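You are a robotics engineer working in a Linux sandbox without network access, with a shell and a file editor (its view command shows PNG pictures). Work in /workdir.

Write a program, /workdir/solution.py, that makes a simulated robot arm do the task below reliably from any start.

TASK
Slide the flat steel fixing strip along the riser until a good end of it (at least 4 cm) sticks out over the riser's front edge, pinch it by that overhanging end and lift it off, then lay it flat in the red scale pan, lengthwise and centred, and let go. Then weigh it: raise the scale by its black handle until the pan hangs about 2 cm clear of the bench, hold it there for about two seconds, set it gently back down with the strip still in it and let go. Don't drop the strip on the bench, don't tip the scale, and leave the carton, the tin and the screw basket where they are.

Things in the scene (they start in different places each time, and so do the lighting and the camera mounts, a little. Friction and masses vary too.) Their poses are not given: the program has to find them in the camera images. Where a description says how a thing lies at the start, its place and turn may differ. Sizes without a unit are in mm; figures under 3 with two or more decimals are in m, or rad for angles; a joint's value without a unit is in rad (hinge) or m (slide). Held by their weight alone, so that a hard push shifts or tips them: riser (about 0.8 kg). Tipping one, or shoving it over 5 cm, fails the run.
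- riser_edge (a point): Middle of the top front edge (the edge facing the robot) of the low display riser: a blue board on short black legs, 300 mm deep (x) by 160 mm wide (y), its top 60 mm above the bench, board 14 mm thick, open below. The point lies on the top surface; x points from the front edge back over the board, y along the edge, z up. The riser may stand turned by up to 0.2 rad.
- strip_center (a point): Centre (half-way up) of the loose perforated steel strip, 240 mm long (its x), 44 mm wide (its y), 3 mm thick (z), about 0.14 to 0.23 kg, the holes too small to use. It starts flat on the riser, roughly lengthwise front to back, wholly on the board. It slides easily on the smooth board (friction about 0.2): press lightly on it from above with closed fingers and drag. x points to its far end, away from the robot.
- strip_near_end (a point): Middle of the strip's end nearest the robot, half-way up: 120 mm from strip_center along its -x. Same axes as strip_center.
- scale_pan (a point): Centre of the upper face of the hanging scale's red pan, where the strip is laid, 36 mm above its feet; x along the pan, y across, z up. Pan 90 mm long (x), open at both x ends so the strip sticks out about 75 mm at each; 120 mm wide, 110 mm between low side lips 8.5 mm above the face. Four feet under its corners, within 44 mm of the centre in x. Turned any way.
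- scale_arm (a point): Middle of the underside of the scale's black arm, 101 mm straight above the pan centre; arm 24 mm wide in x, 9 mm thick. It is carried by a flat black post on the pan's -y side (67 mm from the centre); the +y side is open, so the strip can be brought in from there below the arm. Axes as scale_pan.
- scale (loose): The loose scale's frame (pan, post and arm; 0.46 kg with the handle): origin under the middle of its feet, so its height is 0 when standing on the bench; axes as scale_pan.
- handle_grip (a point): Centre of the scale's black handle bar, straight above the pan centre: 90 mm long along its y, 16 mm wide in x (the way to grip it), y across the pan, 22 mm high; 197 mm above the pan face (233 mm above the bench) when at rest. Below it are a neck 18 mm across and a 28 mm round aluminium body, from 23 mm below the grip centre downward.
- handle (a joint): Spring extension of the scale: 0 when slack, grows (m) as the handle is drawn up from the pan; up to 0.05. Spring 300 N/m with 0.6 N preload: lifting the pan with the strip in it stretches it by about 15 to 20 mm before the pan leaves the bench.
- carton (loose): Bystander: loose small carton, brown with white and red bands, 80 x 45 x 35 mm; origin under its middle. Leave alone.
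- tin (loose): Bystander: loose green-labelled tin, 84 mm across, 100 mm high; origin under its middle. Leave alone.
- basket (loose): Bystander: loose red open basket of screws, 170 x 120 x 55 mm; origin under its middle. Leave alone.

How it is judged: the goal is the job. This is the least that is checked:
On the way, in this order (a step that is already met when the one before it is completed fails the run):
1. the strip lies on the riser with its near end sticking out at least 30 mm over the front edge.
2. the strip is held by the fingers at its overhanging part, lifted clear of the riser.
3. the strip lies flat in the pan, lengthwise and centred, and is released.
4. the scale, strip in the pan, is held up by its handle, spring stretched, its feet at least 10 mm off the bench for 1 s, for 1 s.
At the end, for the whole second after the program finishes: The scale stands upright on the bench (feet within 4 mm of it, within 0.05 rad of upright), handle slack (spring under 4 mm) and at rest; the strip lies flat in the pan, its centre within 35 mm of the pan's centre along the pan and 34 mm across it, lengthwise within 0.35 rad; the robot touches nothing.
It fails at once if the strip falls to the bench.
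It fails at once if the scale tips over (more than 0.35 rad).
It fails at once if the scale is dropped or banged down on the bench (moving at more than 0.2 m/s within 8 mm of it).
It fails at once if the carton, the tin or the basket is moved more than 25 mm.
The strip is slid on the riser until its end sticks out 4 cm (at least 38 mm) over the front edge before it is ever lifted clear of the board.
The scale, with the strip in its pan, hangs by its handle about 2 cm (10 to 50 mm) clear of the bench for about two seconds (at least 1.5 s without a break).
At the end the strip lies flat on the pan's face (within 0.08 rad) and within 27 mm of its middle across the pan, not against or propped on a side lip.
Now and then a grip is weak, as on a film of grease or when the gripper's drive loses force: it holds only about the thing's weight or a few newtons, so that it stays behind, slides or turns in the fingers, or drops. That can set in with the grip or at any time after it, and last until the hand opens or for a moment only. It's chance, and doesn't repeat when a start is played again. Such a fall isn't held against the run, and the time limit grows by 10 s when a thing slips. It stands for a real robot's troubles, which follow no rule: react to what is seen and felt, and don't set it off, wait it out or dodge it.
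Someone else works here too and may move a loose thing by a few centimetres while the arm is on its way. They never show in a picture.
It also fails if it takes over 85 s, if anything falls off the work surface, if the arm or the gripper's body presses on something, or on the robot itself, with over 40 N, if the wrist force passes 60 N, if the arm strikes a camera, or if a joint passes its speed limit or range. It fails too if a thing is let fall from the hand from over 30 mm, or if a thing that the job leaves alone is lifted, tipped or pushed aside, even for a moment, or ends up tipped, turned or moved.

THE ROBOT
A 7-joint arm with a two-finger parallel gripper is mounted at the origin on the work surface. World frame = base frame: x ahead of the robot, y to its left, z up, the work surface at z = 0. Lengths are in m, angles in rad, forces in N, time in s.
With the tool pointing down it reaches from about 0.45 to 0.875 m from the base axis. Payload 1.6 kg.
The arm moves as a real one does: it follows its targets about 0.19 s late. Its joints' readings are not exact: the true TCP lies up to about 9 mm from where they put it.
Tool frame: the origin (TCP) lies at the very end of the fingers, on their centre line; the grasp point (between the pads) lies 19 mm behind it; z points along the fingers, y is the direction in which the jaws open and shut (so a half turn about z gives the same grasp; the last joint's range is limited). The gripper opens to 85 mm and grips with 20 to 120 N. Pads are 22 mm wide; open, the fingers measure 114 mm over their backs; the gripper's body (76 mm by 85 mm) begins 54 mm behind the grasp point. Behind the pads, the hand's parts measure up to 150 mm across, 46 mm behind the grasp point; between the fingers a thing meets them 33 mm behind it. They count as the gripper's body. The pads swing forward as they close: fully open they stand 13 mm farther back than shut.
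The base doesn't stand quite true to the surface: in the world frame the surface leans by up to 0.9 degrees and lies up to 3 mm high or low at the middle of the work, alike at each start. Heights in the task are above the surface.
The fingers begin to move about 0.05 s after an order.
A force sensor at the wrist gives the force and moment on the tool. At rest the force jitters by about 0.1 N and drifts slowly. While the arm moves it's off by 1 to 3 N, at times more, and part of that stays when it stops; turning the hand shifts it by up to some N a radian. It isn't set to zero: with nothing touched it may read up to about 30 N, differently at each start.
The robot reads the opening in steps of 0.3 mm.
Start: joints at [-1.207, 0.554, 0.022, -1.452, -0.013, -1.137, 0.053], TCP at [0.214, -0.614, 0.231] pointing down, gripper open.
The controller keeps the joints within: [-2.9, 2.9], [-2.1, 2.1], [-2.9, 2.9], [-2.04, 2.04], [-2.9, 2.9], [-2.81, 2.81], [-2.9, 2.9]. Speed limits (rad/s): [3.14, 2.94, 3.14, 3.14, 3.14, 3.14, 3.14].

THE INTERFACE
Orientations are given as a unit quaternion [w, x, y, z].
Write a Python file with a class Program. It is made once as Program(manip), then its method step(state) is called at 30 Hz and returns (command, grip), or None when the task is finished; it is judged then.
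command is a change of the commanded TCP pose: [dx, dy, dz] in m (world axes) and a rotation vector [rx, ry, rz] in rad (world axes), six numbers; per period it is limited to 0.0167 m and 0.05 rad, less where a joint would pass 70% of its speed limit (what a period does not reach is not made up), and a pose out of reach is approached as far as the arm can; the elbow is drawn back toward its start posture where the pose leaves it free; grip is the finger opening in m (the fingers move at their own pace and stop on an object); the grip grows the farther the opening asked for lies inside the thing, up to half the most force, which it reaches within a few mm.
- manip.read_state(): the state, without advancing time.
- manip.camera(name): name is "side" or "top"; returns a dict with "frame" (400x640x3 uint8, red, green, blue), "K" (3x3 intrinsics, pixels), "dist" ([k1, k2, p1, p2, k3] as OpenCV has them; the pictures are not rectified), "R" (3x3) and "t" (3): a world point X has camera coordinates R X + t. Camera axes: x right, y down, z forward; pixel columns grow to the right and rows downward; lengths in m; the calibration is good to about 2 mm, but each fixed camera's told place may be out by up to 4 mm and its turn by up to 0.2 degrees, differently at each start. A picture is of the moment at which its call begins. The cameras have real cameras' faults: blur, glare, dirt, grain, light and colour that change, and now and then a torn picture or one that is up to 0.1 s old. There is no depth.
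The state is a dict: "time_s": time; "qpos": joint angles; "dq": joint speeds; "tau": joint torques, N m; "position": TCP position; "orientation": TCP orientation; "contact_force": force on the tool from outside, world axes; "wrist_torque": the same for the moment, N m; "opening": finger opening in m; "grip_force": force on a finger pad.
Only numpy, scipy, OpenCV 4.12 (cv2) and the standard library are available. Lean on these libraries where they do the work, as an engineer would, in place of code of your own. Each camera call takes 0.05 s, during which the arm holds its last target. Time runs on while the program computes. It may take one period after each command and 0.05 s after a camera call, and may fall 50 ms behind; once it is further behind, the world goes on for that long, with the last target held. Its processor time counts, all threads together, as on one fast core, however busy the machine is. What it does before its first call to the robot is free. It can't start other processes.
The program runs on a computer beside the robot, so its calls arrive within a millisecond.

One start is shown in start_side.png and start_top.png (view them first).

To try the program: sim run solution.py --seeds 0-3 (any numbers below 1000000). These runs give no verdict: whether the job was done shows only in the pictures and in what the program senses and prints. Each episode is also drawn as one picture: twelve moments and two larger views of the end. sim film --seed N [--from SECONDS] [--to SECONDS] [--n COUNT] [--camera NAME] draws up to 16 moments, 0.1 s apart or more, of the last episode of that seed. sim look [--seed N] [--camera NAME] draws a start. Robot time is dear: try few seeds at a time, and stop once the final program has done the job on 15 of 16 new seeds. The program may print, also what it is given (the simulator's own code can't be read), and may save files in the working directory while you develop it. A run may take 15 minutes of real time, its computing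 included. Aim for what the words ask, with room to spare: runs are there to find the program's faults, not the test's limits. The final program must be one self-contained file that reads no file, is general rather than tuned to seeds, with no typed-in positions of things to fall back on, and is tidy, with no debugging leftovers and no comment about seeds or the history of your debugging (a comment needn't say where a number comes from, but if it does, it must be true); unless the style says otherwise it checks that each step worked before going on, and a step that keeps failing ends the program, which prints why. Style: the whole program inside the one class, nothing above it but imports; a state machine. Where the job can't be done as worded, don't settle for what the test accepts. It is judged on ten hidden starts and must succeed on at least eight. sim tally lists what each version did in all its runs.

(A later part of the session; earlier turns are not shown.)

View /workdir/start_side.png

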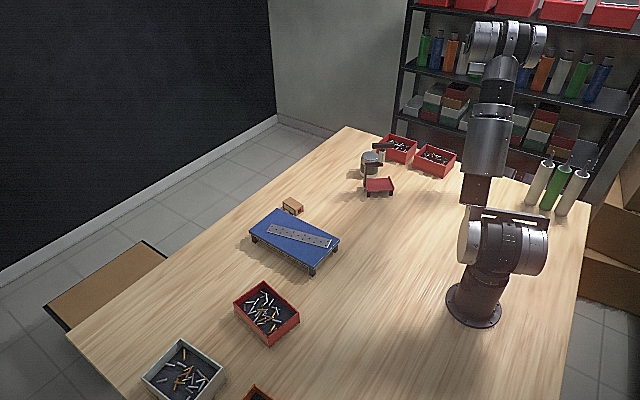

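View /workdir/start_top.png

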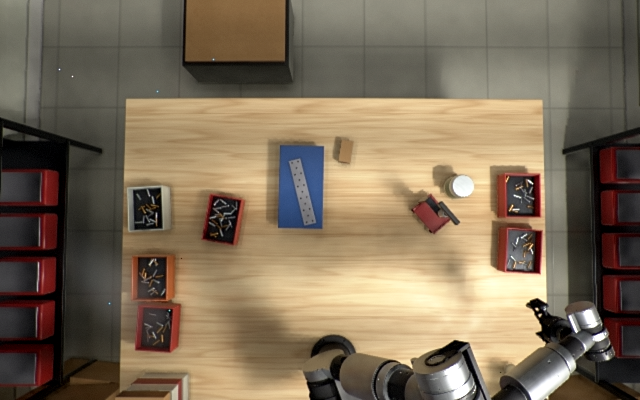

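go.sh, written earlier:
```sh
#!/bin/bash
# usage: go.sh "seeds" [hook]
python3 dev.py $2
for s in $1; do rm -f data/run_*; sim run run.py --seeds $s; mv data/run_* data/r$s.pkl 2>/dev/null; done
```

```bash
cd /workdir && cat -n solution.py | sed -n 1,560p
```

```bash
cd /workdir && cat -n solution.py | sed -n 561,1100p; cat go.sh ed.py h_drop2.py
```

```text
     1	import collections
     2	import itertools
     3	
     4	import cv2
     5	import numpy as np
     6	from scipy.optimize import least_squares
     7	from scipy.spatial.transform import Rotation
     8	
     9	
    10	class Program:
    11	    """Slides a steel strip off a riser, lays it in a hanging scale and weighs it.
    12	
    13	    A state machine: each state is a generator that runs one control period per
    14	    yield and returns the name of the next state. Poses are (x, y, z, roll, pitch,
    15	    yaw) as the top camera sees them, with the bench at z = 0; a hand pose with no
    16	    roll or pitch points straight down with its jaws along y. The strip is pinched
    17	    from above across its width, so the hand stays upright throughout.
    18	    """
    19	
    20	    RATE = 30
    21	    TRIES = {"survey": 3, "assess": 14, "make_room": 3, "slide": 4, "pinch": 7, "carry": 5,
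    22	             "take_back": 2, "set_down": 5, "pull_clear": 3, "lay": 4, "weigh": 4}
    23	
    24	    # Heights of the strip's mid-plane, and of the hand on its way.
    25	    ON_BENCH, IN_PAN, ON_RISER, CARRIED = 0.0015, 0.0375, 0.0615, 0.095
    26	    LOW_TRAVEL, HIGH_TRAVEL, HANDLE_HEIGHT = 0.11, 0.29, 0.233
    27	    OVERHANG = 0.072        # how far the strip is slid out over the edge
    28	    PINCH_ARM = 0.093       # from the strip's centre to the fingers
    29	    PINCH_DEPTH = 0.010     # of the fingertips below the strip
    30	    MOST_DROOP = 0.19       # the held strip sags a little in the soft pads; more is a slip
    31	    STRETCH, HANG = 0.018, 0.021    # of the loaded spring; of the feet above the bench
    32	    WIDE = 0.085
    33	    ARM_STIFFNESS = 9000    # N/m, roughly, up and down
    34	    INNER_REACH, OUTER_REACH, WRIST_RANGE = 0.415, 0.86, 2.3
    35	
    36	    # Materials, and their colours as (log brightness, log red/green, log blue/green).
    37	    WOOD, RED, BLACK, BLUE, STEEL, GREEN, BROWN, ROBOT = range(8)
    38	    COLOURS = np.array([[0.0, 0.16, -0.25], [-0.2, 0.75, 0.0], [-0.35, 0.0, 0.0], [-0.15, -0.35, 0.45],
    39	                        [-0.02, 0.0, 0.0], [-0.2, -0.22, -0.15], [-0.1, 0.27, -0.28]])
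    40	    # Shapes for the cameras: boxes as (centre, half sizes, material).
    41	    MODELS = {
    42	        "riser": [((0, 0, 0.053), (0.15, 0.08, 0.007), BLUE)],
    43	        "strip": [((0, 0, 0), (0.12, 0.022, 0.0015), STEEL)],
    44	        "carton": [((0, 0, 0.0175), (0.04, 0.0225, 0.0175), BROWN)],
    45	        "tin": [((0, 0, 0.045), (0.039, 0.016, 0.025), GREEN), ((0, 0, 0.085), (0.039, 0.016, 0.015), STEEL),
    46	                ((0, 0, 0.045), (0.03, 0.03, 0.025), GREEN), ((0, 0, 0.085), (0.03, 0.03, 0.015), STEEL),
    47	                ((0, 0, 0.045), (0.016, 0.039, 0.025), GREEN), ((0, 0, 0.085), (0.016, 0.039, 0.015), STEEL)],
    48	        "scale": [((0, 0, 0.033), (0.045, 0.06, 0.003), RED),
    49	                  ((0, 0.0575, 0.04), (0.045, 0.0025, 0.0045), RED),
    50	                  ((0, -0.0575, 0.04), (0.045, 0.0025, 0.0045), RED),
    51	                  ((0.037, 0.05, 0.015), (0.007, 0.007, 0.015), BLACK),
    52	                  ((0.037, -0.05, 0.015), (0.007, 0.007, 0.015), BLACK),
    53	                  ((-0.037, 0.05, 0.015), (0.007, 0.007, 0.015), BLACK),
    54	                  ((-0.037, -0.05, 0.015), (0.007, 0.007, 0.015), BLACK),
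    55	                  ((0, -0.067, 0.088), (0.012, 0.005, 0.058), BLACK),
    56	                  ((0, -0.03, 0.1415), (0.012, 0.042, 0.0045), BLACK),
    57	                  ((0, 0, 0.18), (0.012, 0.012, 0.03), STEEL),
    58	                  ((0, 0, 0.233), (0.008, 0.045, 0.011), BLACK)]}
    59	    # Shapes for planning: discs as (x, y, radius), with the thing that carries them.
    60	    DISCS = {
    61	        "tin": ("tin", [(0, 0, 0.043)]),
    62	        "carton": ("carton", [(0.02, 0, 0.029), (-0.02, 0, 0.029)]),
    63	        "riser": ("riser", list(itertools.product(np.linspace(-0.125, 0.125, 9), (-0.055, 0, 0.055), (0.028,)))),
    64	        "pan": ("scale", list(itertools.product((-0.02, 0.02), (-0.035, 0, 0.035), (0.032,)))),
    65	        "post": ("scale", [(0, -0.067, 0.014)]),
    66	        "handle": ("scale", [(0, y, 0.014) for y in (-0.067, -0.035, 0, 0.035)])}
    67	    # Half sizes in plan of what moves among them.
    68	    STRIP_HALF, FINGERS_HALF, OPEN_HAND_HALF, BODY_HALF = (0.12, 0.022), (0.012, 0.045), (0.016, 0.073), (0.04, 0.065)
    69	    # The arm: each joint's axis and sense, and the step to the next joint.
    70	    JOINTS = [("z", 1, (0, 0.0827, 0.281)), ("y", 1, (0, 0, 0)), ("z", 1, (0, -0.0644, 0.5116)),
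    71	              ("y", -1, (0, 0, 0)), ("z", 1, (0, -0.0459, 0.4172)), ("y", -1, (0, 0, 0)), ("z", 1, (0, 0, 0.3085))]
    72	
    73	    def __init__(self, manip):
    74	        cv2.setNumThreads(1)
    75	        self.manip = manip
    76	        self.state = None
    77	        self.wrenches = collections.deque(maxlen=20)
    78	        self.sent = None            # the pose commanded so far, in the arm's own readings
    79	        self.target = None
    80	        self.offset = np.zeros(6)   # the arm's readings less the cameras'
    81	        self.grip = self.WIDE
    82	        self.views = []
    83	        self.side_shifts = {}       # world y -> pixels by which the side camera differs from the top one
    84	        self.poses = {}
    85	        self.edge_cache = {}
    86	        self.steel = None           # the strip's colour in the top camera
    87	        self.held = None            # the strip's centre in the hand's frame
    88	        self.droops = []            # its slope in the fingers, at each look
    89	        self.strip_moment = 0.0     # of its weight about the fingers
    90	        self.free_wrench = None     # the wrist's reading before the handle was gripped
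    91	        self.trail = []             # the hand's poses since it lifted the strip
    92	        self.least_room = 0.018     # the clearance at the scale below which it is moved first
    93	        self.lifted = self.weighed = False
    94	        self.random = np.random.default_rng(0)
    95	        self.machine = self._run()
    96	
    97	    def step(self, state):
    98	        self.state = state
    99	        self.wrenches.append(np.r_[state["contact_force"], state["wrist_torque"]])
   100	        if self.sent is None:
   101	            self.target = np.zeros(6)
   102	            self._resync()
   103	        if next(self.machine, "finished") == "finished":
   104	            return None
   105	        change = self.target + self.offset - self.sent
   106	        change /= max(1.0, np.linalg.norm(change[:3]) / 0.016, np.linalg.norm(change[3:]) / 0.048)
   107	        turn = self._turn(self.sent + change) @ self._turn(self.sent).T
   108	        self.sent = self.sent + change
   109	        return np.r_[change[:3], Rotation.from_matrix(turn).as_rotvec()], self.grip
   110	
   111	    def _run(self):
   112	        name, visits = "survey", collections.Counter()
   113	        while name in self.TRIES:
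   114	            visits[name] += 1
   115	            if visits[name] > self.TRIES[name]:
   116	                self._say(f"stopping: the step '{name}' keeps failing")
   117	                return
   118	            name = yield from getattr(self, "_state_" + name)()
   119	        self._say(name)
   120	
   121	    def _say(self, text):
   122	        print(f"{self.state['time_s']:5.1f} s  {text}")
   123	
   124	    # ------------------------------------------------------------------ states
   125	
   126	    def _state_survey(self):
   127	        """Find everything while the arm is out of the way."""
   128	        self._look()
   129	        finders = (self._find_riser, self._find_scale, self._find_strip_on_riser, self._find_tin)
   130	        for finder in finders:
   131	            if not finder():
   132	                self._say(f"survey: {finder.__name__[6:].replace('_', ' ')} not found")
   133	                yield from self._wait(0.5)
   134	                return "survey"
   135	        self._find_carton()
   136	        yield
   137	        return self._choose_step()
   138	
   139	    def _state_assess(self):
   140	        """Look at where things are now, from farther off if need be, and choose what to do."""
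   141	        self._look()
   142	        if not (self._track_scene() and self._track("strip")):
   143	            yield from self._stand_aside("strip", "scale")
   144	            self._look()
   145	            if not ((self._track_scene() or self._find_scale()) and (self._find_strip() or self._track("strip"))):
   146	                self._say("assess: the strip or the scale cannot be seen")
   147	                return "assess"
   148	        yield
   149	        return self._choose_step()
   150	
   151	    def _choose_step(self):
   152	        strip = self.poses["strip"]
   153	        if self._in_pan():
   154	            return "done: the strip is weighed and lies in the pan" if self.weighed else "weigh"
   155	        apart = self._lies(self.ON_RISER) or np.linalg.norm(strip[:2] - self.poses["scale"][:2]) > 0.25
   156	        if apart and self._room(self.poses["scale"]) < self.least_room:
   157	            return "make_room"
   158	        if not self.lifted and self._lies(self.ON_RISER) and self._overhang() < 0.052:
   159	            return "slide"
   160	        return "pinch"
   161	
   162	    def _state_make_room(self):
   163	        """Move the empty scale a little, since the strip could not be laid in it where it stands."""
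   164	        spot = self._free_spot()
   165	        if spot is None or np.allclose(spot, self.poses["scale"]):
   166	            self.least_room = 0.005
   167	            if self._room(self.poses["scale"]) < self.least_room:
   168	                return "stopping: there is no room to lay the strip in the scale"
   169	            return self._choose_step()
   170	        self._say(f"make_room: moving the scale to {spot[[0, 1, 5]].round(3).tolist()}")
   171	        if (yield from self._grasp_handle()):
   172	            start = self.target.copy()
   173	            lift = self._shifted(start, z=self.STRETCH + self.HANG - 0.006)
   174	            yield from self._move([lift], 0.04)
   175	            if self._load() > 2.5:
   176	                change = spot - self.poses["scale"]
   177	                yield from self._move([lift + change], 0.07, lambda: self._load() < 2.0)
   178	                self.poses["scale"] += self.target - lift
   179	            yield from self._lower_scale(start[2])
   180	        yield from self._leave_handle()
   181	        return "assess"
   182	
   183	    def _state_slide(self):
   184	        """Press on the strip's middle with closed fingers and drag it out over the front edge."""
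   185	        self.grip = 0.0
   186	        for _ in range(3):
   187	            strip = self.poses["strip"]
   188	            yield from self._travel(self._hand_over(strip, 0.0, self.ON_RISER + 0.03))
   189	            self._look()
   190	            if not (self._track("riser") and self._track("strip")):
   191	                return "assess"
   192	            if np.linalg.norm(self.poses["strip"][:2] - strip[:2]) < 0.008:
   193	                break
   194	        change = self._slide_goal() - self.poses["strip"]
   195	        change[5] = self._wrap(change[5], np.pi)
   196	        yield from self._drag(self._hand_over(self.poses["strip"], 0.0, self.ON_RISER), change, 6.0, 5.5)
   197	        self.grip = self.WIDE
   198	        strip = self.poses["strip"]
   199	        near_end = -self.PINCH_ARM * np.sign(np.cos(strip[5] - self.poses["riser"][5]))
   200	        yield from self._move([self._shifted(self.target, z=0.015),
   201	                               self._hand_over(strip, near_end, self.LOW_TRAVEL - 0.01)], 0.15)
   202	        return "assess"
   203	
   204	    def _state_pull_clear(self):
   205	        """Drag a fallen strip out of a spot that is too tight for the open fingers."""
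   206	        pull = self._choose_pull()
   207	        if pull is None:
   208	            return "stopping: the strip lies where the fingers cannot get at it"
   209	        self.grip = 0.0
   210	        yield from self._travel(self._shifted(pull[0], z=0.04))
   211	        yield from self._drag(*pull, 11.0, 20.0)
   212	        yield from self._rise(self.LOW_TRAVEL)
   213	        return "assess"
   214	
   215	    def _state_pinch(self):
   216	        """Pinch the strip across its width near one end, lift it and feel that it came along."""
   217	        self.grip = self.WIDE
   218	        for _ in range(3):
   219	            grasp = self._choose_pinch(self.poses["strip"])
   220	            if grasp is None:
   221	                return "pull_clear"
   222	            above = self._shifted(grasp, z=0.04)
   223	            if np.linalg.norm(above[:2] - self.target[:2]) < 0.02 and self.target[2] < above[2] + 0.02:
   224	                break
   225	            yield from self._travel(above)
   226	            self._look()
   227	            if not (self._track("strip") or self._hidden("strip", self.poses["strip"])):
   228	                return "assess"
   229	        strip = self.poses["strip"]
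   230	        if not self.lifted and self._lies(self.ON_RISER):
   231	            self._say(f"pinch: the strip overhangs by {1000 * self._overhang():.0f} mm")
   232	        rest = yield from self._close_on_strip(grasp)
   233	        self.held, self.droops = self._local(self.target, strip[:3]) * (1, 0, 1), [0.05]
   234	        if abs(self.state["opening"] - 0.043) > 0.006:
   235	            self._say(f"pinch: missed, the fingers are {1000 * self.state['opening']:.0f} mm apart")
   236	            return "set_down"
   237	        clear = self.target + (self._way_out() if self._lies(self.ON_BENCH) else 0)
   238	        raised = np.r_[clear[:2], self.CARRIED - self.held[2], 0, 0, clear[5]]
   239	        # Tilting the hand shifts the wrist's readings, so a leaning strip is felt for before it is levelled.
   240	        lift = [self._shifted(self.target, z=0.005), self._shifted(clear, z=0.008),
   241	                self._shifted(clear, z=0.03) if clear[4] else raised]
   242	        if (yield from self._move(lift, 0.07, self._grip_lost)):
   243	            yield from self._wait(0.15)
   244	        self.strip_moment = self._droop_moment(self._wrench() - rest)
   245	        if self._grip_lost() or self.strip_moment < 0.07:
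   246	            self._say("pinch: the strip did not come along")
   247	            return "set_down"
   248	        if clear[4]:
   249	            yield from self._move([raised], 0.1, self._grip_lost)
   250	        self.lifted, self.trail = True, [self.target.copy()]
   251	        return "carry"
   252	
   253	    def _state_carry(self):
   254	        """Bring the strip in under the scale's arm, in stages with a fresh look after each."""
< truncated lines 255-304 >
...elf._at_height(lowest)], 0.035,
   305	                                  lambda: self._wrench(2)[2] - rest[2] > 7 or self.state["opening"] < 0.035)
   306	        yield from self._let_go()
   307	        yield from self._stand_aside("strip")
   308	        self._look()
   309	        self._track_scene()
   310	        return self._choose_step() if self._find_strip() else "assess"
   311	
   312	    def _state_lay(self):
   313	        """Lower the strip until the pan takes its weight, and let go."""
   314	        resting = self.IN_PAN - self.held[2]
   315	        above = self._at_height(resting + 0.012)
   316	        above[4] = -np.sign(self.held[0]) * max(np.median(self.droops[-3:]) - 0.08, 0)      # tilt the hand against any undue droop
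   317	        if not (yield from self._move([above], 0.08, self._strip_disturbed)):
   318	            return "set_down"
   319	        yield from self._wait(0.2)
   320	        if not (yield from self._touch_down(resting - 0.018, 1.5, 0.01)):
   321	            self._say("lay: the pan is not under the strip")
   322	            yield from self._move([self._at_height(self.CARRIED - self.held[2]) * (1, 1, 1, 0, 0, 1)], 0.1)
   323	            return "carry"
   324	        self._say(f"lay: contact {1000 * (self.target[2] - resting):+.0f} mm from where it was expected")
   325	        if abs(self.target[2] - resting) < 0.012:
   326	            self._calibrate([0, 0, self.target[2] - resting])
   327	        self.poses["strip"] = np.r_[self._shifted(self.target, *self.held)[:2], self.IN_PAN, 0, 0, self.target[5]]
   328	        yield from self._wait(0.25)
   329	        yield from self._let_go(self.HIGH_TRAVEL)
   330	        return "assess"
   331	
   332	    def _state_weigh(self):
   333	        """Hang the scale clear of the bench for two seconds and set it down again."""
   334	        if (yield from self._grasp_handle()):
   335	            start = self.target.copy()
   336	            yield from self._move([self._shifted(start, z=self.STRETCH + self.HANG)], 0.04)
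   337	            began, least = self.state["time_s"], max(4.0, self._load() - 1.8)
   338	            while self.state["time_s"] < began + 1.4 and self._load() > least:
   339	                yield
   340	            height = self._hanging_height() if self._load() > least else 0.0
   341	            yield from self._wait(0.15)
   342	            self.weighed = height > 0.012 and self._load() > least
   343	            self._say(f"weigh: {self._load():.1f} N, feet {1000 * height:.0f} mm up"
   344	                      + ("" if self.weighed else ": the handle has slipped"))
   345	            yield from self._lower_scale(start[2])
   346	        yield from self._leave_handle()
   347	        return "assess"
   348	
   349	    # ------------------------------------------------------------------ handling
   350	
   351	    def _drag(self, press, change, pressure, most_pull):
   352	        """Press the closed fingers on the strip at a pose and move it by a change of pose."""
   353	        yield from self._move([self._shifted(press, z=0.015)], 0.08)
   354	        yield from self._wait(0.1)
   355	        rest = self._wrench()
   356	        if not (yield from self._touch_down(press[2] - 0.02, 2.0, 0.011)):
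   357	            self._say("drag: no contact with the strip")
   358	            return
   359	        if not self.poses["strip"][4]:
   360	            self._calibrate([0, 0, self.target[2] - press[2] - 0.0015])
   361	        start, height = self.target, self.target[2] - pressure / self.ARM_STIFFNESS
   362	        for tick, pose in enumerate(self._trajectory([start + change], 0.07, pause=0.25)):
   363	            force = (self._wrench(3) - rest)[:3]
   364	            if np.hypot(*force[:2]) > max(most_pull, 0.55 * force[2]):
   365	                self._say("drag: too heavy, something is in the way")
   366	                self.target = self._hand()
   367	                break
   368	            if tick > 10:       # until the arm is moving, friction in its joints holds the force as it was
   369	                height += 0.09 * np.clip(force[2] - pressure, -8, 8) / self.ARM_STIFFNESS
   370	            self.target = np.r_[pose[:2], height, pose[3:]]
   371	            yield
   372	        self.poses["strip"] = self.poses["strip"] + (self.target - start) * (1, 1, 0, 0, 0, 1)
   373	        yield from self._move([self._shifted(self.target, z=0.012)], 0.05, settle=False)
   374	
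   375	    def _close_on_strip(self, grasp):
   376	        """Bring the fingers down on either side of the strip and close them; returns the free wrench."""
   377	        closed_back, open_back = self._pad_setback(0.044), self._pad_setback(self.WIDE)
   378	        free_below = self._lies(self.IN_PAN) or (self._lies(self.ON_RISER) and self._overhang() > 0.04)
   379	        rest = self._wrench()
   380	        if not (yield from self._move([self._shifted(grasp, z=0.012 - (0 if free_below else open_back))], 0.06,
   381	                                      lambda: self._wrench(2)[2] - rest[2] > 5)):
   382	            self.target = self._shifted(self._hand(), z=0.005)
   383	            return rest
   384	        if free_below:
   385	            rest = self._wrench()
   386	            touched = yield from self._touch_down(grasp[2] - self.PINCH_DEPTH - closed_back, 3.0, 0.035)
   387	        else:
   388	            yield from self._wait(0.15)
   389	            rest = self._wrench()
   390	            touched = yield from self._touch_down(grasp[2] - open_back - 0.011, 2.0, 0.009)
   391	        if touched:
   392	            if self._lies(self.ON_BENCH):
   393	                self._calibrate([0, 0, self.target[2] + open_back])
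   394	            # The tips swing down as they close: rise in step, so that they skim the surface.
   395	            surface = self.target[2] + open_back + 0.0005
   396	            for opening in np.arange(self.WIDE, 0.038, -0.035 / self.RATE):
   397	                surface += 0.0001 * (self._wrench(1)[2] - rest[2] > 15)
   398	                self.target = self._at_height(surface - self._pad_setback(max(opening, 0.043)))
   399	                self.grip = min(opening + 0.0045, self.WIDE)     # the arm lags more than the fingers
   400	                yield
   401	        else:
   402	            while self.grip > 0.044:
   403	                if self._wrench(1)[2] - rest[2] > 6 and self.target[2] < grasp[2]:
   404	                    self.target = self._at_height(self.target[2] + 0.0002)
   405	                else:
   406	                    self.grip -= 0.08 / self.RATE
   407	                yield
   408	        yield from self._set_grip(0.025, 0.1, pause=0.25)
   409	        return rest
   410	
   411	    def _grasp_handle(self):
   412	        """Grip the handle bar from above, centring on it by touch so as not to tip the scale."""
   413	        self.grip = 0.072
   414	        for _ in range(3):
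   415	            scale = self.poses["scale"]
   416	            across = scale + (0, 0, 0, 0, 0, np.pi / 2)
   417	            yield from self._travel(self._hand_over(across, 0.0, self.HANDLE_HEIGHT + 0.035))
   418	            self._look()
   419	            self._track("scale")
   420	            if np.linalg.norm(self.poses["scale"][:2] - scale[:2]) < 0.008:
   421	                break
   422	        yield from self._wait(0.2)
   423	        rest = self._wrench()
   424	        grasp = np.r_[self.poses["scale"][:2], self.HANDLE_HEIGHT - 0.009, self.target[3:]]
   425	        if not (yield from self._move([grasp], 0.04, lambda: self._wrench(3)[2] - rest[2] > 4)):
   426	            self._say("handle: a finger has landed on it")
   427	            return False
   428	        yield from self._wait(0.15)
   429	        rest = self.free_wrench = self._wrench()
   430	        while self.grip > 0.019:
   431	            self.grip -= 0.035 / self.RATE
   432	            yield
   433	            push = ((self._wrench(2) - rest)[3:] @ self._turn(self.target))[0]
   434	            if abs(push) > 0.07:
   435	                opening = self.state["opening"]
   436	                self.grip = opening + 0.002
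   437	                miss = np.sign(push) * (opening - 0.015) / 2
   438	                yield from self._move([self._shifted(self.target, y=miss)], 0.04)
   439	                self._calibrate(self._turn(self.target)[:, 1] * miss)
   440	                break
   441	        yield from self._set_grip(0.014, 0.04)
   442	        self.target = self._shifted(self.target, z=0.0007)      # the pads swing down as they tighten
   443	        yield from self._set_grip(0.0, 0.1, pause=0.25)
   444	        if abs(self.state["opening"] - 0.016) > 0.005:
   445	            self._say(f"handle: missed, the fingers closed to {1000 * self.state['opening']:.0f} mm")
   446	            return False
   447	        return True
   448	
   449	    def _load(self, count=4):
   450	        """The weight that hangs on the handle."""
   451	        return self.free_wrench[2] - self._wrench(count)[2]
   452	
   453	    def _lower_scale(self, height):
   454	        """Let the scale down until its spring is slack; height is where the handle was gripped."""
   455	        for goal, speed in ((height + 0.0015, 0.03), (height - 0.012, 0.008)):
   456	            if self._load() > 2.4 and not (yield from self._move([self._at_height(goal)], speed,
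   457	                                                                 lambda: self._load(2) < 1.0)):
   458	                self.target[2] = self._hand()[2]
   459	                yield from self._wait(0.2)
   460	
   461	    def _leave_handle(self):
   462	        self.grip = max(self.grip, self.state["opening"] - 0.004)
   463	        yield from self._set_grip(self.grip + 0.012, 0.05)
   464	        yield from self._set_grip(0.065, 0.12, pause=0.1)
   465	        yield from self._rise(self.HIGH_TRAVEL)
   466	
   467	    def _let_go(self, height=LOW_TRAVEL):
   468	        self.grip = max(self.grip, self.state["opening"] - 0.004)
   469	        yield from self._set_grip(max(self.grip, 0.062), 0.05, pause=0.1)
   470	        yield from self._rise(height)
   471	
   472	    def _droop_moment(self, wrench):
   473	        """The part of a wrench that would turn the held strip's free end down."""
   474	        return (wrench[3:] @ self._turn(self.target))[1] * np.sign(self.held[0])
   475	
   476	    def _grip_lost(self):
   477	        return self.state["opening"] < 0.035 or self.state["grip_force"] < 25
   478	
   479	    def _strip_disturbed(self, tolerance=1.0):
   480	        """Whether the held strip has just slipped or run into something."""
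   481	        change = (self._wrench(3) - np.mean(list(self.wrenches)[-12:-6], 0)) / tolerance
   482	        return (self._grip_lost() or abs(self._droop_moment(change)) > max(0.55 * self.strip_moment, 0.09)
   483	                or abs(change[5]) > 0.1)
   484	
   485	    @staticmethod
   486	    def _pad_setback(opening):
   487	        """How far the fingertips stand behind the TCP at an opening."""
   488	        return 0.0135 * (opening / 0.085) ** 2.65
   489	
   490	    # ------------------------------------------------------------------ motion
   491	
   492	    def _hand(self):
   493	        """The measured hand pose, its yaw counted on from the target's."""
   494	        tool = Rotation.from_quat(self.state["orientation"], scalar_first=True)
   495	        angles = (tool * Rotation.from_euler("x", np.pi)).as_euler("xyz")
   496	        angles[2] = self.target[5] + self._wrap(angles[2] - self.target[5])
   497	        return np.r_[self.state["position"], angles] - self.offset
   498	
   499	    def _at_height(self, height):
   500	        return np.r_[self.target[:2], height, self.target[3:]]
   501	
   502	    def _wrench(self, count=6):
   503	        return np.mean(list(self.wrenches)[-count:], 0)
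   504	
   505	    def _resync(self):
   506	        """Take the resting hand's pose as the commanded one."""
   507	        self.target = self._hand()
   508	        self.sent = self.target + self.offset
   509	
   510	    def _calibrate(self, error):
   511	        """Correct the arm's readings by an error found by touch or sight, without moving."""
   512	        self.offset[:3] += error
   513	        self.target = self.target - np.r_[error, 0, 0, 0]
   514	
   515	    def _wait(self, seconds):
   516	        for _ in range(round(seconds * self.RATE)):
   517	            yield
   518	
   519	    def _set_grip(self, opening, speed, pause=0.0):
   520	        count = int(abs(opening - self.grip) / speed * self.RATE) + 1
   521	        for self.grip in np.linspace(self.grip, opening, count + 1)[1:]:
   522	            yield
   523	        yield from self._wait(pause)
   524	
   525	    def _trajectory(self, waypoints, speed, pause=0.0):
   526	        """One pose per period from the target through the waypoints, with rounded corners."""
   527	        path = np.vstack([self.target, *waypoints])
   528	        steps = np.diff(path, axis=0)
   529	        fold = np.maximum(0.49 - np.hypot(path[:, 0], path[:, 1]), 0)   # close in, the elbow must swing
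   530	        durations = np.max([np.linalg.norm(steps[:, :3], axis=1) / speed, abs(np.diff(fold)) / 0.08,
   531	                            np.linalg.norm(steps[:, 3:], axis=1) / min(1.3, 6 * speed)], 0)
   532	        knots = np.r_[0, np.cumsum(durations + 1e-6)] * self.RATE
   533	        window = np.hanning(9 if speed < 0.1 else 15)
   534	        ticks = np.arange(1 - len(window), knots[-1] + len(window) + pause * self.RATE)
   535	        return np.column_stack([np.convolve(np.interp(ticks, knots, column), window / window.sum(), "valid")
   536	                                for column in path.T])[2:-1]
   537	
   538	    def _move(self, waypoints, speed, guard=lambda: False, settle=True):
   539	        """Follow waypoints; returns False if the guard stopped the move."""
   540	        for self.target in self._trajectory(waypoints, speed):
   541	            yield
   542	            if guard():
   543	                return False
   544	        goal = self.target = np.array(waypoints[-1], float)
   545	        for _ in range(2 * settle):
   546	            for _ in range(18):
   547	                error = abs(self._hand() - goal)
   548	                if error[:3].max() < 0.0015 and error[3:].max() < 0.01:
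   549	                    return True
   550	                yield
   551	                if guard():
   552	                    return False
   553	            # The controller has dropped part of the way: make it up.
   554	            self._resync()
   555	            self.target = goal
   556	        return True
   557	
   558	    def _touch_down(self, floor, force, speed=0.012):
   559	        """Descend until something pushes back, and rest there; returns False on reaching the floor."""
   560	        rest = self._wrench()
```

```text
   561	        while self._hand()[2] > floor + 0.001:
   562	            self.target = self._at_height(max(self.target[2] - speed / self.RATE, floor - 0.0005))
   563	            yield
   564	            if self._wrench(2)[2] - rest[2] > force:
   565	                self.target[2] = self._hand()[2]
   566	                return True
   567	            if self.target[2] < floor and np.abs(self.state["dq"]).max() < 0.005:
   568	                break
   569	        return False
   570	
   571	    def _rise(self, height, speed=0.25):
   572	        if self.target[2] < height:
   573	            yield from self._move([self._at_height(height)], speed)
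   574	
   575	    def _travel(self, goal):
   576	        """Take the empty hand to a pose on an arc about the base, over whatever is in the way."""
   577	        ends = np.array([self.target, goal])
   578	        if np.linalg.norm(goal[:2] - self.target[:2]) < 0.03:
   579	            return (yield from self._move([goal], 0.15))
   580	        arc = np.linspace(*ends, 16)
   581	        radius = np.linspace(*np.hypot(ends[:, 0], ends[:, 1]), 16)
   582	        bearing = np.linspace(*np.arctan2(ends[:, 1], ends[:, 0]), 16)
   583	        arc[:, :2] = np.c_[radius * np.cos(bearing), radius * np.sin(bearing)]
   584	        tight = self._gap(arc, (0, 0), (0.05, 0.08), "handle", "tin") < 0.07
   585	        needed = np.where(tight, self.HIGH_TRAVEL, self.LOW_TRAVEL)
   586	        distance = np.linalg.norm(arc[:, None, :2] - arc[:, :2], axis=2)
   587	        arc[:, 2] = np.maximum(arc[:, 2], (needed - 1.2 * distance).max(1))
   588	        return (yield from self._move([*arc, goal], 0.42))
   589	
   590	    def _stand_aside(self, *names):
   591	        """Swing the arm round past the named things, to where it hides them from neither camera."""
   592	        now = np.arctan2(self.target[1], self.target[0])
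   593	        bearing = min(np.arctan2(self.poses[name][1], self.poses[name][0]) for name in names) - 0.45
   594	        if abs(bearing - now) < 0.1:
   595	            bearing -= 0.3
   596	        twist = np.clip(self.target[5] - now, -1.8, 1.8)
   597	        yield from self._travel(np.array([0.52 * np.cos(bearing), 0.52 * np.sin(bearing), self.HIGH_TRAVEL,
   598	                                          0, 0, bearing + twist]))
   599	
   600	    # ------------------------------------------------------------------ geometry and planning
   601	
   602	    @staticmethod
   603	    def _wrap(angle, period=2 * np.pi):
   604	        return (angle + period / 2) % period - period / 2
   605	
   606	    @staticmethod
   607	    def _turn(pose):
   608	        return Rotation.from_euler("xyz", pose[..., 3:]).as_matrix()
   609	
   610	    def _place(self, pose, points):
   611	        """World coordinates of a thing's points, for one pose or many."""
   612	        return points @ np.swapaxes(self._turn(pose), -1, -2) + pose[..., None, :3]
   613	
   614	    def _local(self, pose, point):
   615	        return (point - pose[:3]) @ self._turn(pose)
   616	
   617	    def _shifted(self, pose, x=0.0, y=0.0, z=0.0):
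   618	        """A pose moved along its own axes."""
   619	        return np.r_[pose[:3] + self._turn(pose) @ (x, y, z), pose[3:]]
   620	
   621	    def _hand_over(self, thing, along, height):
   622	        """The upright hand over a point on a thing's x axis, turned with it and the wrist near mid-range."""
   623	        x, y = self._shifted(thing, along)[:2]
   624	        bearing = np.arctan2(y, x)
   625	        return np.array([x, y, height, 0, 0, bearing + self._wrap(thing[5] - bearing, np.pi)])
   626	
   627	    def _lies(self, height):
   628	        """Whether the strip lies flat at a height."""
   629	        return np.allclose(self.poses["strip"][2:5], (height, 0, 0), atol=1e-4)
   630	
   631	    def _overhang(self):
   632	        """How far the middle of the strip's near end lies beyond the riser's front edge."""
   633	        ends = self._place(self.poses["strip"], np.array([(-0.12, 0, 0), (0.12, 0, 0)]))
   634	        return -0.15 - self._local(self.poses["riser"], ends)[:, 0].min()
   635	
   636	    def _in_pan(self):
   637	        strip, scale = self.poses["strip"], self.poses["scale"]
   638	        x, y, _ = self._local(scale, strip[:3])
   639	        turn = self._wrap(strip[5] - scale[5], np.pi)
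   640	        if self._lies(self.IN_PAN) and np.hypot(x, y) < 0.08:
   641	            self._say(f"the strip lies {1000 * x:+.0f} mm along, {1000 * y:+.0f} mm across, {turn:+.2f} rad in the pan")
   642	        return self._lies(self.IN_PAN) and abs(x) < 0.027 and abs(y) < 0.02 and abs(turn) < 0.2
   643	
   644	    def _support_height(self, strip):
   645	        """The height at which a strip would come to rest."""
   646	        if (abs(self._local(self.poses["riser"], strip[:3])[:2]) < (0.15, 0.08)).all():
   647	            return self.ON_RISER
   648	        # The carton stands as high as the pan.
   649	        return self.IN_PAN if self._gap(strip, (0, 0), (0, 0), "pan", "carton") < 0 else self.ON_BENCH
   650	
   651	    def _ways_to_rest(self, strip):
   652	        """The (height, pitch) pairs at which a strip seen from above could be lying or leaning."""
   653	        ways = [(self._support_height(strip), 0.0), (self.ON_BENCH, 0.0)]
   654	        for side in (-1, 1):
   655	            if self._gap(strip, (0.06 * side, 0), (0.06, 0.022), "riser", "pan", "carton") < 0:
   656	                ways += [(0.002 + 0.12 * np.sin(pitch), -side * pitch) for pitch in np.arange(0.15, 0.5, 0.06)]
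   657	        return sorted(set(ways))
   658	
   659	    def _slide_goal(self):
   660	        """The strip square to the front edge and overhanging it, where the arm reaches it well."""
   661	        riser = self.poses["riser"]
   662	        skew = min(abs(self._wrap(self.poses["strip"][5] - riser[5], np.pi)), 0.4)      # it may not straighten
   663	        centre = self._shifted(riser, -0.03 - self.OVERHANG - 0.035 * skew, 0, self.ON_RISER)
   664	        end = self._shifted(centre, -self.PINCH_ARM)
   665	        outward = np.sign(self._turn(riser)[:2, 1] @ end[:2])
   666	        return self._shifted(centre, y=outward * np.clip(0.48 - np.hypot(*end[:2]), 0, 0.025))
   667	
   668	    def _gap(self, poses, centre, half, *names, scale=None):
   669	        """Least distance in plan from a rectangle carried by each pose to the named obstacles."""
   670	        things = self.poses if scale is None else {**self.poses, "scale": scale}
   671	        discs = np.vstack([np.c_[self._place(things[thing], np.array(shape) * (1, 1, 0))[:, :2], np.array(shape)[:, 2]]
   672	                           for thing, shape in map(self.DISCS.get, names) if thing in things] + [(9, 9, 0)])
   673	        dx, dy = discs[:, 0] - poses[..., 0, None], discs[:, 1] - poses[..., 1, None]
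   674	        cos, sin = np.cos(poses[..., 5, None]), np.sin(poses[..., 5, None])
   675	        x, y = abs(cos * dx + sin * dy - centre[0]) - half[0], abs(cos * dy - sin * dx - centre[1]) - half[1]
   676	        outside = np.hypot(np.maximum(x, 0), np.maximum(y, 0))
   677	        return (outside + np.minimum(np.maximum(x, y), 0) - discs[:, 2]).min(-1)
   678	
   679	    def _reach_margin(self, hands):
   680	        """How far hand poses lie inside the arm's reach and the wrist's range, as a distance."""
   681	        radius = np.hypot(hands[..., 0], hands[..., 1])
   682	        twist = abs(hands[..., 5] - np.arctan2(hands[..., 1], hands[..., 0]))
   683	        return np.min([radius - self.INNER_REACH, self.OUTER_REACH - radius, 0.2 * (self.WRIST_RANGE - twist)], 0)
   684	
   685	    def _carry_margin(self, hands, held, scale=None):
   686	        return np.min([self._gap(hands, held, self.STRIP_HALF, "post", "tin", scale=scale),
   687	                       self._gap(hands, (0, 0), self.BODY_HALF, "handle", "tin", scale=scale),
   688	                       self._reach_margin(hands)], 0)
   689	
   690	    def _lay_poses(self, scale, held, slides=(0.0,)):
   691	        """Hand poses that put the held strip over the pan, and the room each leaves."""
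   692	        hands = np.array([self._shifted(np.r_[scale[:2], self.CARRIED, 0, 0, self._wrap(scale[5]) + turn * np.pi],
   693	                                        *(np.array([slide, 0, 0]) - held))
   694	                          for slide in slides for turn in (-2, -1, 0, 1, 2)])
   695	        return hands, np.minimum(self._carry_margin(hands, held, scale),
   696	                                 self._gap(hands, (0, 0), self.FINGERS_HALF, "carton"))
   697	
   698	    def _room(self, scale):
   699	        """The clearance with which the strip could be brought from the riser and laid in a scale so placed."""
   700	        held = np.array([self.PINCH_ARM, 0, 0])
   701	        room = self._lay_poses(scale, held)[1].max()
   702	        if room < 0.02:
   703	            return room
   704	        start = self._hand_over(self._slide_goal(), -self.PINCH_ARM, self.CARRIED)
   705	        start[:2] *= max(1.0, 0.47 / np.hypot(*start[:2]))
   706	        return min(room, self._plan_carry(start, held, scale)[1])
   707	
   708	    def _free_spot(self):
   709	        """The nearest pose to which the scale can be carried that leaves room for laying the strip."""
   710	        scale, shifts = self.poses["scale"], np.arange(-0.12, 0.121, 0.02)
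   711	        changes = [np.array([x, y, 0, 0, 0, turn]) for x in shifts for y in shifts for turn in (-0.6, 0, 0.6)]
   712	        changes.sort(key=lambda change: np.hypot(*change[:2]) + 0.06 * abs(change[5]))
   713	        for room in (0.027, 0.022):
   714	            for change in changes:
   715	                way = np.linspace(scale, scale + change, 8)
   716	                gaps = self._gap(way, (0, -0.006), (0.047, 0.068), "tin", "carton", "riser")
   717	                if gaps.min() >= min(gaps[0], 0.025) and self._room(way[-1]) > room:
   718	                    return way[-1]
   719	        return None
   720	
   721	    def _choose_pinch(self, strip, least=0.0):
   722	        """The hand pose, square to the strip, at the end that is best to reach; None if neither is."""
   723	        overhanging = self._lies(self.ON_RISER) and self._overhang() > 0.04
   724	        best = (-np.inf, None)
   725	        for arm, end, turn in itertools.product((self.PINCH_ARM, 0.072), (-1, 1), (0, -np.pi, np.pi)):
   726	            hand = self._hand_over(strip, end * arm, self._shifted(strip, end * arm)[2]) + (0, 0, 0, 0, 0, turn)
   727	            hand[4] = strip[4] * np.cos(hand[5] - strip[5])
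   728	            if overhanging and (arm < self.PINCH_ARM or self._local(self.poses["riser"], hand[:3])[0] > -0.12):
   729	                continue
   730	            low = ("carton", "pan", "riser") if hand[2] < 0.05 else ()
   731	            margin = min(self._gap(hand, (0, 0), self.OPEN_HAND_HALF, "tin", *low), self._reach_margin(hand) + 0.02,
   732	                         self._gap(self._shifted(hand, z=0.1), (0, 0), (0.038, 0.043), "tin"),
   733	                         self._gap(self._shifted(hand, z=0.1), (0, 0), (0.04, 0.075), "handle"))
   734	            if margin > least:
   735	                room = self._lay_poses(self.poses["scale"], self._local(hand, strip[:3]))[1].max()
   736	                already_there = np.linalg.norm((hand - self.target)[[0, 1, 5]]) < 0.1
   737	                merit = (min(margin, 0.02) + 2 * min(room, 0.02) + 0.02 * already_there + 0.3 * arm
   738	                         - 0.2 * hand[2] - 0.01 * np.hypot(*hand[:2]) - 0.001 * abs(turn))
   739	                best = max(best, (merit, hand), key=lambda option: option[0])
   740	        return best[1]
   741	
   742	    def _way_out(self):
   743	        """The least shift that takes the held strip, lying on the bench, from under the riser or the pan."""
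   744	        angles = np.arange(0, 2 * np.pi, 0.4)
   745	        for distance, angle in itertools.product(np.arange(0, 0.12, 0.015), angles):
   746	            way = self.target + np.linspace(0, distance * np.array([np.cos(angle), np.sin(angle), 0, 0, 0, 0]), 6)
   747	            gaps = np.array([self._gap(way, centre, half, name) for name in ("riser", "pan", "carton", "tin")
   748	                             for centre, half in ((self.held, self.STRIP_HALF), ((0, 0), self.OPEN_HAND_HALF))])
   749	            if (gaps[[0, 2], -1].min() > 0.008 and self._reach_margin(way[-1]) > -0.02
   750	                    and (gaps.min(1) >= np.minimum(gaps[:, 0] - 0.002, 0.01)).all()):
   751	                return way[-1] - self.target
   752	        return np.zeros(6)
   753	
   754	    def _choose_pull(self):
   755	        """Where to press on a hemmed-in strip and how to move the hand, to free one end with the least drag."""
   756	        strip, obstacles = self.poses["strip"], ("riser", "carton", "pan", "tin")
   757	        moves = sorted(itertools.product(np.arange(-0.16, 0.161, 0.02), (0, -0.02, 0.02, -0.04, 0.04)),
   758	                       key=lambda move: abs(move[0]) + 1.5 * abs(move[1]))
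   759	        for (x, y), along in itertools.product(moves, (-0.08, 0.08, 0.0)):
   760	            if along * x < 0:       # pulled by its leading end it follows straight; pushed, it would slew
   761	                continue
   762	            # Dragged sideways by one end, a bar turns about its centre of percussion.
   763	            share = 0.12 ** 2 / (0.12 ** 2 + 3 * along ** 2)
   764	            turn = (1 - share) * y / along if along else 0.0
   765	            spot = self._shifted(strip, along)
   766	            change = self._shifted(spot, x, y) - spot
   767	            change[2], change[5] = 0, turn
   768	            after = self._shifted(strip, x, share * y)
   769	            after[2], after[5] = strip[2], strip[5] + turn
   770	            gaps = np.array([self._gap(np.linspace(strip, after, 8), (0, 0), self.STRIP_HALF, name)
   771	                             for name in obstacles])
   772	            press = self._hand_over(np.r_[spot[:3], 0, 0, spot[5] + np.pi / 2], 0.0, spot[2])
   773	            way = np.linspace(press, press + change, 8)
   774	            if ((gaps.min(1) >= np.minimum(gaps[:, 0] - 0.006, (0.003, 0.015, 0.003, 0.015))).all()
   775	                    and min(self._gap(way, (0, 0), (0.02, 0.05), *obstacles).min(),
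   776	                            self._gap(way, (0, 0), self.BODY_HALF, "handle", "tin").min(),
   777	                            self._reach_margin(way).min() + 0.015) > 0.002
   778	                    and self._choose_pinch(after, 0.012) is not None):
   779	                return press, change
   780	        return None
   781	
   782	    def _plan_carry(self, start, held, scale):
   783	        """A level path into the pan through two via points, improved by sampling; and its clearance."""
   784	        slides = (0.0, -0.008, 0.008, -0.016, 0.016)    # off centre only if something has come too close
< truncated lines 225-320 >
...     for centre in self._peaks(response, points, 5)]
   881	        score, pose = self._refine(self.views, "carton", max(fits, key=lambda fit: fit[0])[1])
   882	        if score > 0.4:
   883	            self.poses["carton"] = pose
   884	
   885	    def _find_strip(self):
   886	        """Find the strip wherever it has come down, flat or leaning, as a bar of its own colour."""
   887	        top = self.views[0]
   888	        colours, points = self._plan_view(top, 0.03)
   889	        unlike = np.minimum(np.linalg.norm(colours[..., 1:] - self.steel[1:], axis=2), 0.2)
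   890	        bar = np.zeros((71, 71), np.float32)
   891	        bar[3:68, 27:44] = 1
   892	        bar[5:66, 30:41] = -(65 * 17 - 61 * 11) / (61 * 11)
   893	        yaws = np.arange(0, np.pi, 0.07)
   894	        responses = np.array([cv2.filter2D(unlike, -1, cv2.warpAffine(
   895	            bar, cv2.getRotationMatrix2D((35, 35), np.degrees(yaw), 1), bar.shape)) for yaw in yaws])
   896	        points = np.dstack([points, yaws[responses.argmax(0)]])
   897	        nearby = np.linalg.norm(points[..., :2] - self.poses["strip"][:2], axis=2) < 0.3
   898	        best = (0.35, None)
   899	        for x, y, yaw in self._peaks(responses.max(0) * nearby, points, 2, (0, 1, 3), reach=0.3):
   900	            sight = np.array([x, y, 0.03]) - top["eye"]
   901	            guesses = [np.r_[top["eye"] + sight * (z - top["eye"][2]) / sight[2], 0, pitch, yaw]
   902	                       for z, pitch in self._ways_to_rest(np.array([x, y, 0, 0, 0, yaw]))]
   903	            fits = sorted((self._search(self.views, "strip", guess, 0.018, 0.035, (0.006, 0.035))
   904	                           for guess in guesses), key=lambda fit: -fit[0])
   905	            flat, leaning = ([pose for _, pose in fits if bool(pose[4]) == kind] for kind in (False, True))
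   906	            for pose in flat + leaning[:2]:
   907	                score, pose = self._refine(self.views, "strip", pose, (0, 1, 2, 4, 5) if pose[4] else (0, 1, 5))
   908	                if not 0 < abs(pose[4]) < 0.08:     # a strip lies flat or leans on something, nothing between
   909	                    best = max(best, (score - 0.04 * bool(pose[4]), pose), key=lambda fit: fit[0])
   910	            if best[0] > 0.55:
   911	                break
   912	        if best[1] is not None:
   913	            self.poses["strip"] = best[1]
   914	            self._say(f"the strip is found at {best[1].round(3).tolist()}")
   915	        return best[1] is not None
   916	
   917	    def _track(self, name):
   918	        """Follow a thing that may have been moved a little; returns whether it was seen."""
   919	        old, free = self.poses[name], (0, 1) if name == "tin" else (0, 1, 5)
   920	        if self._hidden(name, old):
   921	            return False
   922	        score, pose = self._refine(self.views, name, old, free)
   923	        if score < 0.65 or name == "strip":
   924	            _, guess = self._search(self.views, name, old, 0.06, 0.4 * (5 in free),
   925	                                    (0.006, 0.06 if name == "strip" else 0.1))
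   926	            new_score, moved = self._refine(self.views, name, guess, free)
   927	            if new_score > score + 0.04 and not self._hidden(name, moved):
   928	                score, pose = new_score, moved
   929	        seen = score > (0.3 if name == "tin" else 0.4)
   930	        if seen:
   931	            self.poses[name] = pose
   932	        return seen
   933	
   934	    def _hidden(self, name, pose):
   935	        """Whether too little of a thing would show at a pose to place it by."""
   936	        return sum(len(self._outline(view, name, pose, 0.008)[0]) for view in self.views) < 40
   937	
   938	    def _track_scene(self):
   939	        """Follow everything but the strip; returns whether the scale was seen."""
   940	        seen = self._track("scale")
   941	        self._track("riser")
   942	        self._track("tin")
   943	        return seen
   944	
   945	    def _strip_turned(self, felt):
   946	        """See how the strip sits in the fingers; returns whether it has slipped, given what was felt."""
   947	        sense = np.sign(self.held[0])
   948	        guesses = [self._shifted(self.target + (0, 0, 0, 0, sense * droop, 0), *self.held)
   949	                   for droop in (0, 0.1, 0.2, 0.3, 0.4)]
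   950	        fits = [self._search(self.views, "strip", guess, 0.018, 0, (0.003, 1)) for guess in guesses]
   951	        _, pose = max(fits, key=lambda fit: fit[0] - 0.05 * bool(fit[1][4]))
   952	        score, pose = self._refine(self.views, "strip", pose, (0, 1, 4))
   953	        x, y, _ = self._local(self.target, pose[:3])
   954	        if score < 0.35 or abs(pose[4]) > self.MOST_DROOP:
   955	            return felt or (score > 0.55 and abs(pose[4]) > 1.4 * self.MOST_DROOP)
   956	        self.poses["strip"], self.held[0] = pose, x
   957	        self.droops.append(sense * pose[4])
   958	        self._calibrate(-y * self._turn(self.target)[:, 1])
   959	        return False
   960	
   961	    def _hanging_height(self):
   962	        """How far the lifted scale's feet are above the bench, by the cameras."""
   963	        self._look()
   964	        stood = dict(self.poses)
   965	        fits = []
   966	        for height in np.arange(0, 0.037, 0.004):
   967	            lift = np.array([0, 0, height, 0, 0, 0])
   968	            self.poses["strip"] = stood["strip"] + lift
   969	            fits.append(self._search(self.views[1:], "scale", stood["scale"] + lift, 0, 0))
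   970	        _, pose = self._refine(self.views[1:], "scale", max(fits, key=lambda fit: fit[0])[1], (2,))
   971	        self.poses = stood
   972	        return pose[2]
   973	
   974	    # ------------------------------------------------------------------ pictures
   975	
   976	    def _look(self):
   977	        """Take the median of three pictures per camera, as maps of colour features."""
   978	        mix = np.array([[0.13, 0.13, 0.13], [1, -1, 0], [0, -1, 1]])
   979	        robot = self._robot_boxes()
   980	        self.views = []
   981	        for name in ("top", "side"):
   982	            shots = [self.manip.camera(name) for _ in range(3)]
   983	            a, b, c = (shot["frame"] for shot in shots)
   984	            K, R, t, dist = (np.array(shots[0][key], float) for key in ("K", "R", "t", "dist"))
   985	            frame = cv2.undistort(np.maximum(np.minimum(a, b), np.minimum(np.maximum(a, b), c)), K, dist)
   986	            features = cv2.transform(cv2.log(frame.astype(np.float32) + 20), mix)
   987	            self.views.append({"features": cv2.GaussianBlur(features, (0, 0), 0.5), "P": K @ np.c_[R, t],
   988	                               "eye": -R.T @ t, "robot": robot, "shifts": self.side_shifts if name == "side" else {}})
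   989	
   990	    def _robot_boxes(self):
   991	        """The arm and hand as (model, pose) pairs, to tell what they hide."""
   992	        spread = self.state["opening"] / 2
   993	        links = {2: [((0, 0, -0.25), (0.075, 0.085, 0.26)), ((0, 0.05, 0), (0.08, 0.12, 0.08))],
   994	                 4: [((0, 0.046, -0.21), (0.048, 0.048, 0.2)), ((0, 0.045, 0), (0.04, 0.08, 0.04))],
   995	                 6: [((0, 0, -0.19), (0.04, 0.043, 0.12)), ((0, 0, -0.07), (0.018, spread + 0.04, 0.025)),
   996	                     ((0, spread + 0.008, -0.025), (0.014, 0.012, 0.027)),
   997	                     ((0, -spread - 0.008, -0.025), (0.014, 0.012, 0.027))]}
   998	        turn, position, boxes = Rotation.identity(), -self.offset[:3], []
   999	        for index, (axis, sense, step) in enumerate(self.JOINTS):
  1000	            turn = turn * Rotation.from_euler(axis, sense * self.state["qpos"][index])
  1001	            position = position + turn.apply(step)
  1002	            if index in links:
  1003	                boxes.append(([(*box, self.ROBOT) for box in links[index]], position, turn.as_matrix()))
  1004	        return boxes
  1005	
  1006	    @staticmethod
  1007	    def _side_shift(view, y):
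  1008	        sites = sorted(view["shifts"])
  1009	        if not sites:
  1010	            return np.zeros(2)
  1011	        return np.array([np.interp(y, sites, [view["shifts"][site][k] for site in sites]) for k in (0, 1)])
  1012	
  1013	    def _project(self, view, points):
  1014	        image = points @ view["P"][:, :3].T + view["P"][:, 3]
  1015	        return image[..., :2] / image[..., 2:] + self._side_shift(view, points[..., 1].mean() if points.size else 0)
  1016	
  1017	    @staticmethod
  1018	    def _sample(view, pixels):
  1019	        return cv2.remap(view["features"], pixels.astype(np.float32), None, cv2.INTER_LINEAR,
  1020	                         borderMode=cv2.BORDER_REPLICATE)
  1021	
  1022	    def _plan_view(self, view, height):
  1023	        """Colour features on a level plane over the work area, and the world point of each cell."""
  1024	        x, y = np.meshgrid(np.arange(0.2, 1.05, 0.004), np.arange(-0.75, 0.65, 0.004), indexing="ij")
  1025	        points = np.dstack([x, y, np.full_like(x, height)])
  1026	        return self._sample(view, self._project(view, points)), points
  1027	
  1028	    @staticmethod
  1029	    def _blobs(image, size):
  1030	        return cv2.GaussianBlur(image, (0, 0), size) - cv2.GaussianBlur(image, (0, 0), 2.2 * size)
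  1031	
  1032	    @staticmethod
  1033	    def _peaks(response, points, count, keep=None, reach=0.44):
  1034	        """The strongest well-separated maxima of a plan-view response within reach, as poses."""
  1035	        radius = np.hypot(points[..., 0], points[..., 1])
  1036	        rows, columns = np.nonzero((response == cv2.dilate(response, np.ones((21, 21))))
  1037	                                   & (radius > reach) & (radius < 0.95))
  1038	        order = np.argsort(-response[rows, columns])[:count]
  1039	        found = points[rows[order], columns[order]]
  1040	        return found[:, keep] if keep else np.c_[found[:, :2], np.zeros((len(found), 4))]
  1041	
  1042	    def _cast(self, view, rays, scene):
  1043	        """Depth and material of the first box that each camera ray meets."""
  1044	        depths, materials = [np.full((len(rays), 1), 9.0)], [self.WOOD]
  1045	        for model, position, turn in scene:
  1046	            centre, half, material = (np.array(column) for column in zip(*model))
  1047	            centre = centre - (view["eye"] - position) @ turn
  1048	            inverse = 1 / (rays @ turn + 1e-12).T[..., None]
  1049	            middle, width = centre.T[:, None] * inverse, half.T[:, None] * abs(inverse)
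  1050	            near, far = (middle - width).max(0), (middle + width).min(0)
  1051	            depths.append(np.where(near < far, near, np.inf))
  1052	            materials.extend(material)
  1053	        depths = np.hstack(depths)
  1054	        return depths.min(1), np.array(materials)[depths.argmin(1)]
  1055	
  1056	    def _outline(self, view, name, pose, spacing):
  1057	        """A thing's visible edge points, their image normals and the colour step expected across each."""
  1058	        points, tangents = self._edge_points(name, spacing)
  1059	        world = self._place(pose, points)
  1060	        along = self._project(view, self._place(pose, points + 1e-3 * tangents)) - self._project(view, world)
  1061	        normals = along[:, ::-1] * (1, -1) / (np.linalg.norm(along, axis=1, keepdims=True) + 1e-9)
  1062	        image = world @ view["P"][:, :3].T + view["P"][:, 3]
  1063	        probes = np.vstack([image / image[:, 2:] + np.pad(side * normals, ((0, 0), (0, 1))) for side in (0.05, -0.05)])
  1064	        scene = [(self.MODELS[thing], at[:3], self._turn(at)) for thing, at in {**self.poses, name: pose}.items()]
  1065	        depth, material = self._cast(view, probes @ np.linalg.inv(view["P"][:, :3]).T, scene + view["robot"])
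  1066	        depth, material = depth.reshape(2, -1), material.reshape(2, -1)
  1067	        keep = (material[0] != material[1]) & (material != self.ROBOT).all(0) & (depth.min(0) > image[:, 2] - 0.003)
  1068	        steps = self.COLOURS[material[0, keep]] - self.COLOURS[material[1, keep]]
  1069	        return points[keep], normals[keep], steps / np.linalg.norm(steps, axis=1, keepdims=True)
  1070	
  1071	    def _edge_points(self, name, spacing):
  1072	        """Points along all edges of a model's boxes, and the edges' directions."""
  1073	        if (name, spacing) not in self.edge_cache:
  1074	            points, tangents = [], []
  1075	            for (centre, half, _), axis in itertools.product(self.MODELS[name], range(3)):
  1076	                count = int(2 * half[axis] / spacing + 0.3)
  1077	                if name == "strip" and axis == 1:
  1078	                    count *= 3      # only the short ends tell where it is lengthwise
  1079	                unit = np.array([((2 * k + 1) / count - 1, a, b) for k in range(count)
  1080	                                 for a in (-1, 1) for b in (-1, 1)]).reshape(-1, 3)
  1081	                points.append(centre + np.roll(unit, axis, 1) * half)
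  1082	                tangents.append(np.tile(np.eye(3)[axis], (len(unit), 1)))
  1083	            self.edge_cache[name, spacing] = np.vstack(points), np.vstack(tangents)
  1084	        return self.edge_cache[name, spacing]
  1085	
  1086	    def _score(self, views, outlines, poses, reach):
  1087	        """How well the outlines match the pictures at each pose: 1 is perfect, 0 is chance."""
  1088	        total, count = np.zeros(len(poses)), 4
  1089	        for view, (points, normals, steps) in zip(views, outlines):
  1090	            if len(points):
  1091	                pixels = self._project(view, self._place(poses, points))
  1092	                seen = self._sample(view, pixels + reach * normals) - self._sample(view, pixels - reach * normals)
  1093	                agree = np.einsum("pnc,nc->pn", seen, steps.astype(np.float32))
  1094	                total += (agree / np.sqrt(np.einsum("pnc,pnc->pn", seen, seen) + 0.08 ** 2)).sum(1)
  1095	                count += len(points)
  1096	        return total / count
  1097	
  1098	    def _search(self, views, name, guess, span, yaw_span, step=(0.006, 0.08)):
  1099	        """The best (score, pose) on a grid of shifts and turns about a guess."""
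  1100	        def grid(half, pitch):
#!/bin/bash
# usage: go.sh "seeds" [hook]
python3 dev.py $2
for s in $1; do rm -f data/run_*; sim run run.py --seeds $s; mv data/run_* data/r$s.pkl 2>/dev/null; done
import re
s=open('solution.py').read()
def rep(a,b):
    global s
    assert s.count(a)==1,(s.count(a),a)
    s=s.replace(a,b)
def between(a,b,new):
    global s
    i=s.index(a); j=s.index(b,i); s=s[:i]+new+s[j:]
def save(): open('solution.py','w').write(s)
if self.cur=='carry' and 't' not in mem and st['position'][1]<0.055: mem['t']=st['time_s']; print('HOOK drop')
if 't' in mem and st['time_s']<mem['t']+0.25: grip=0.06
```

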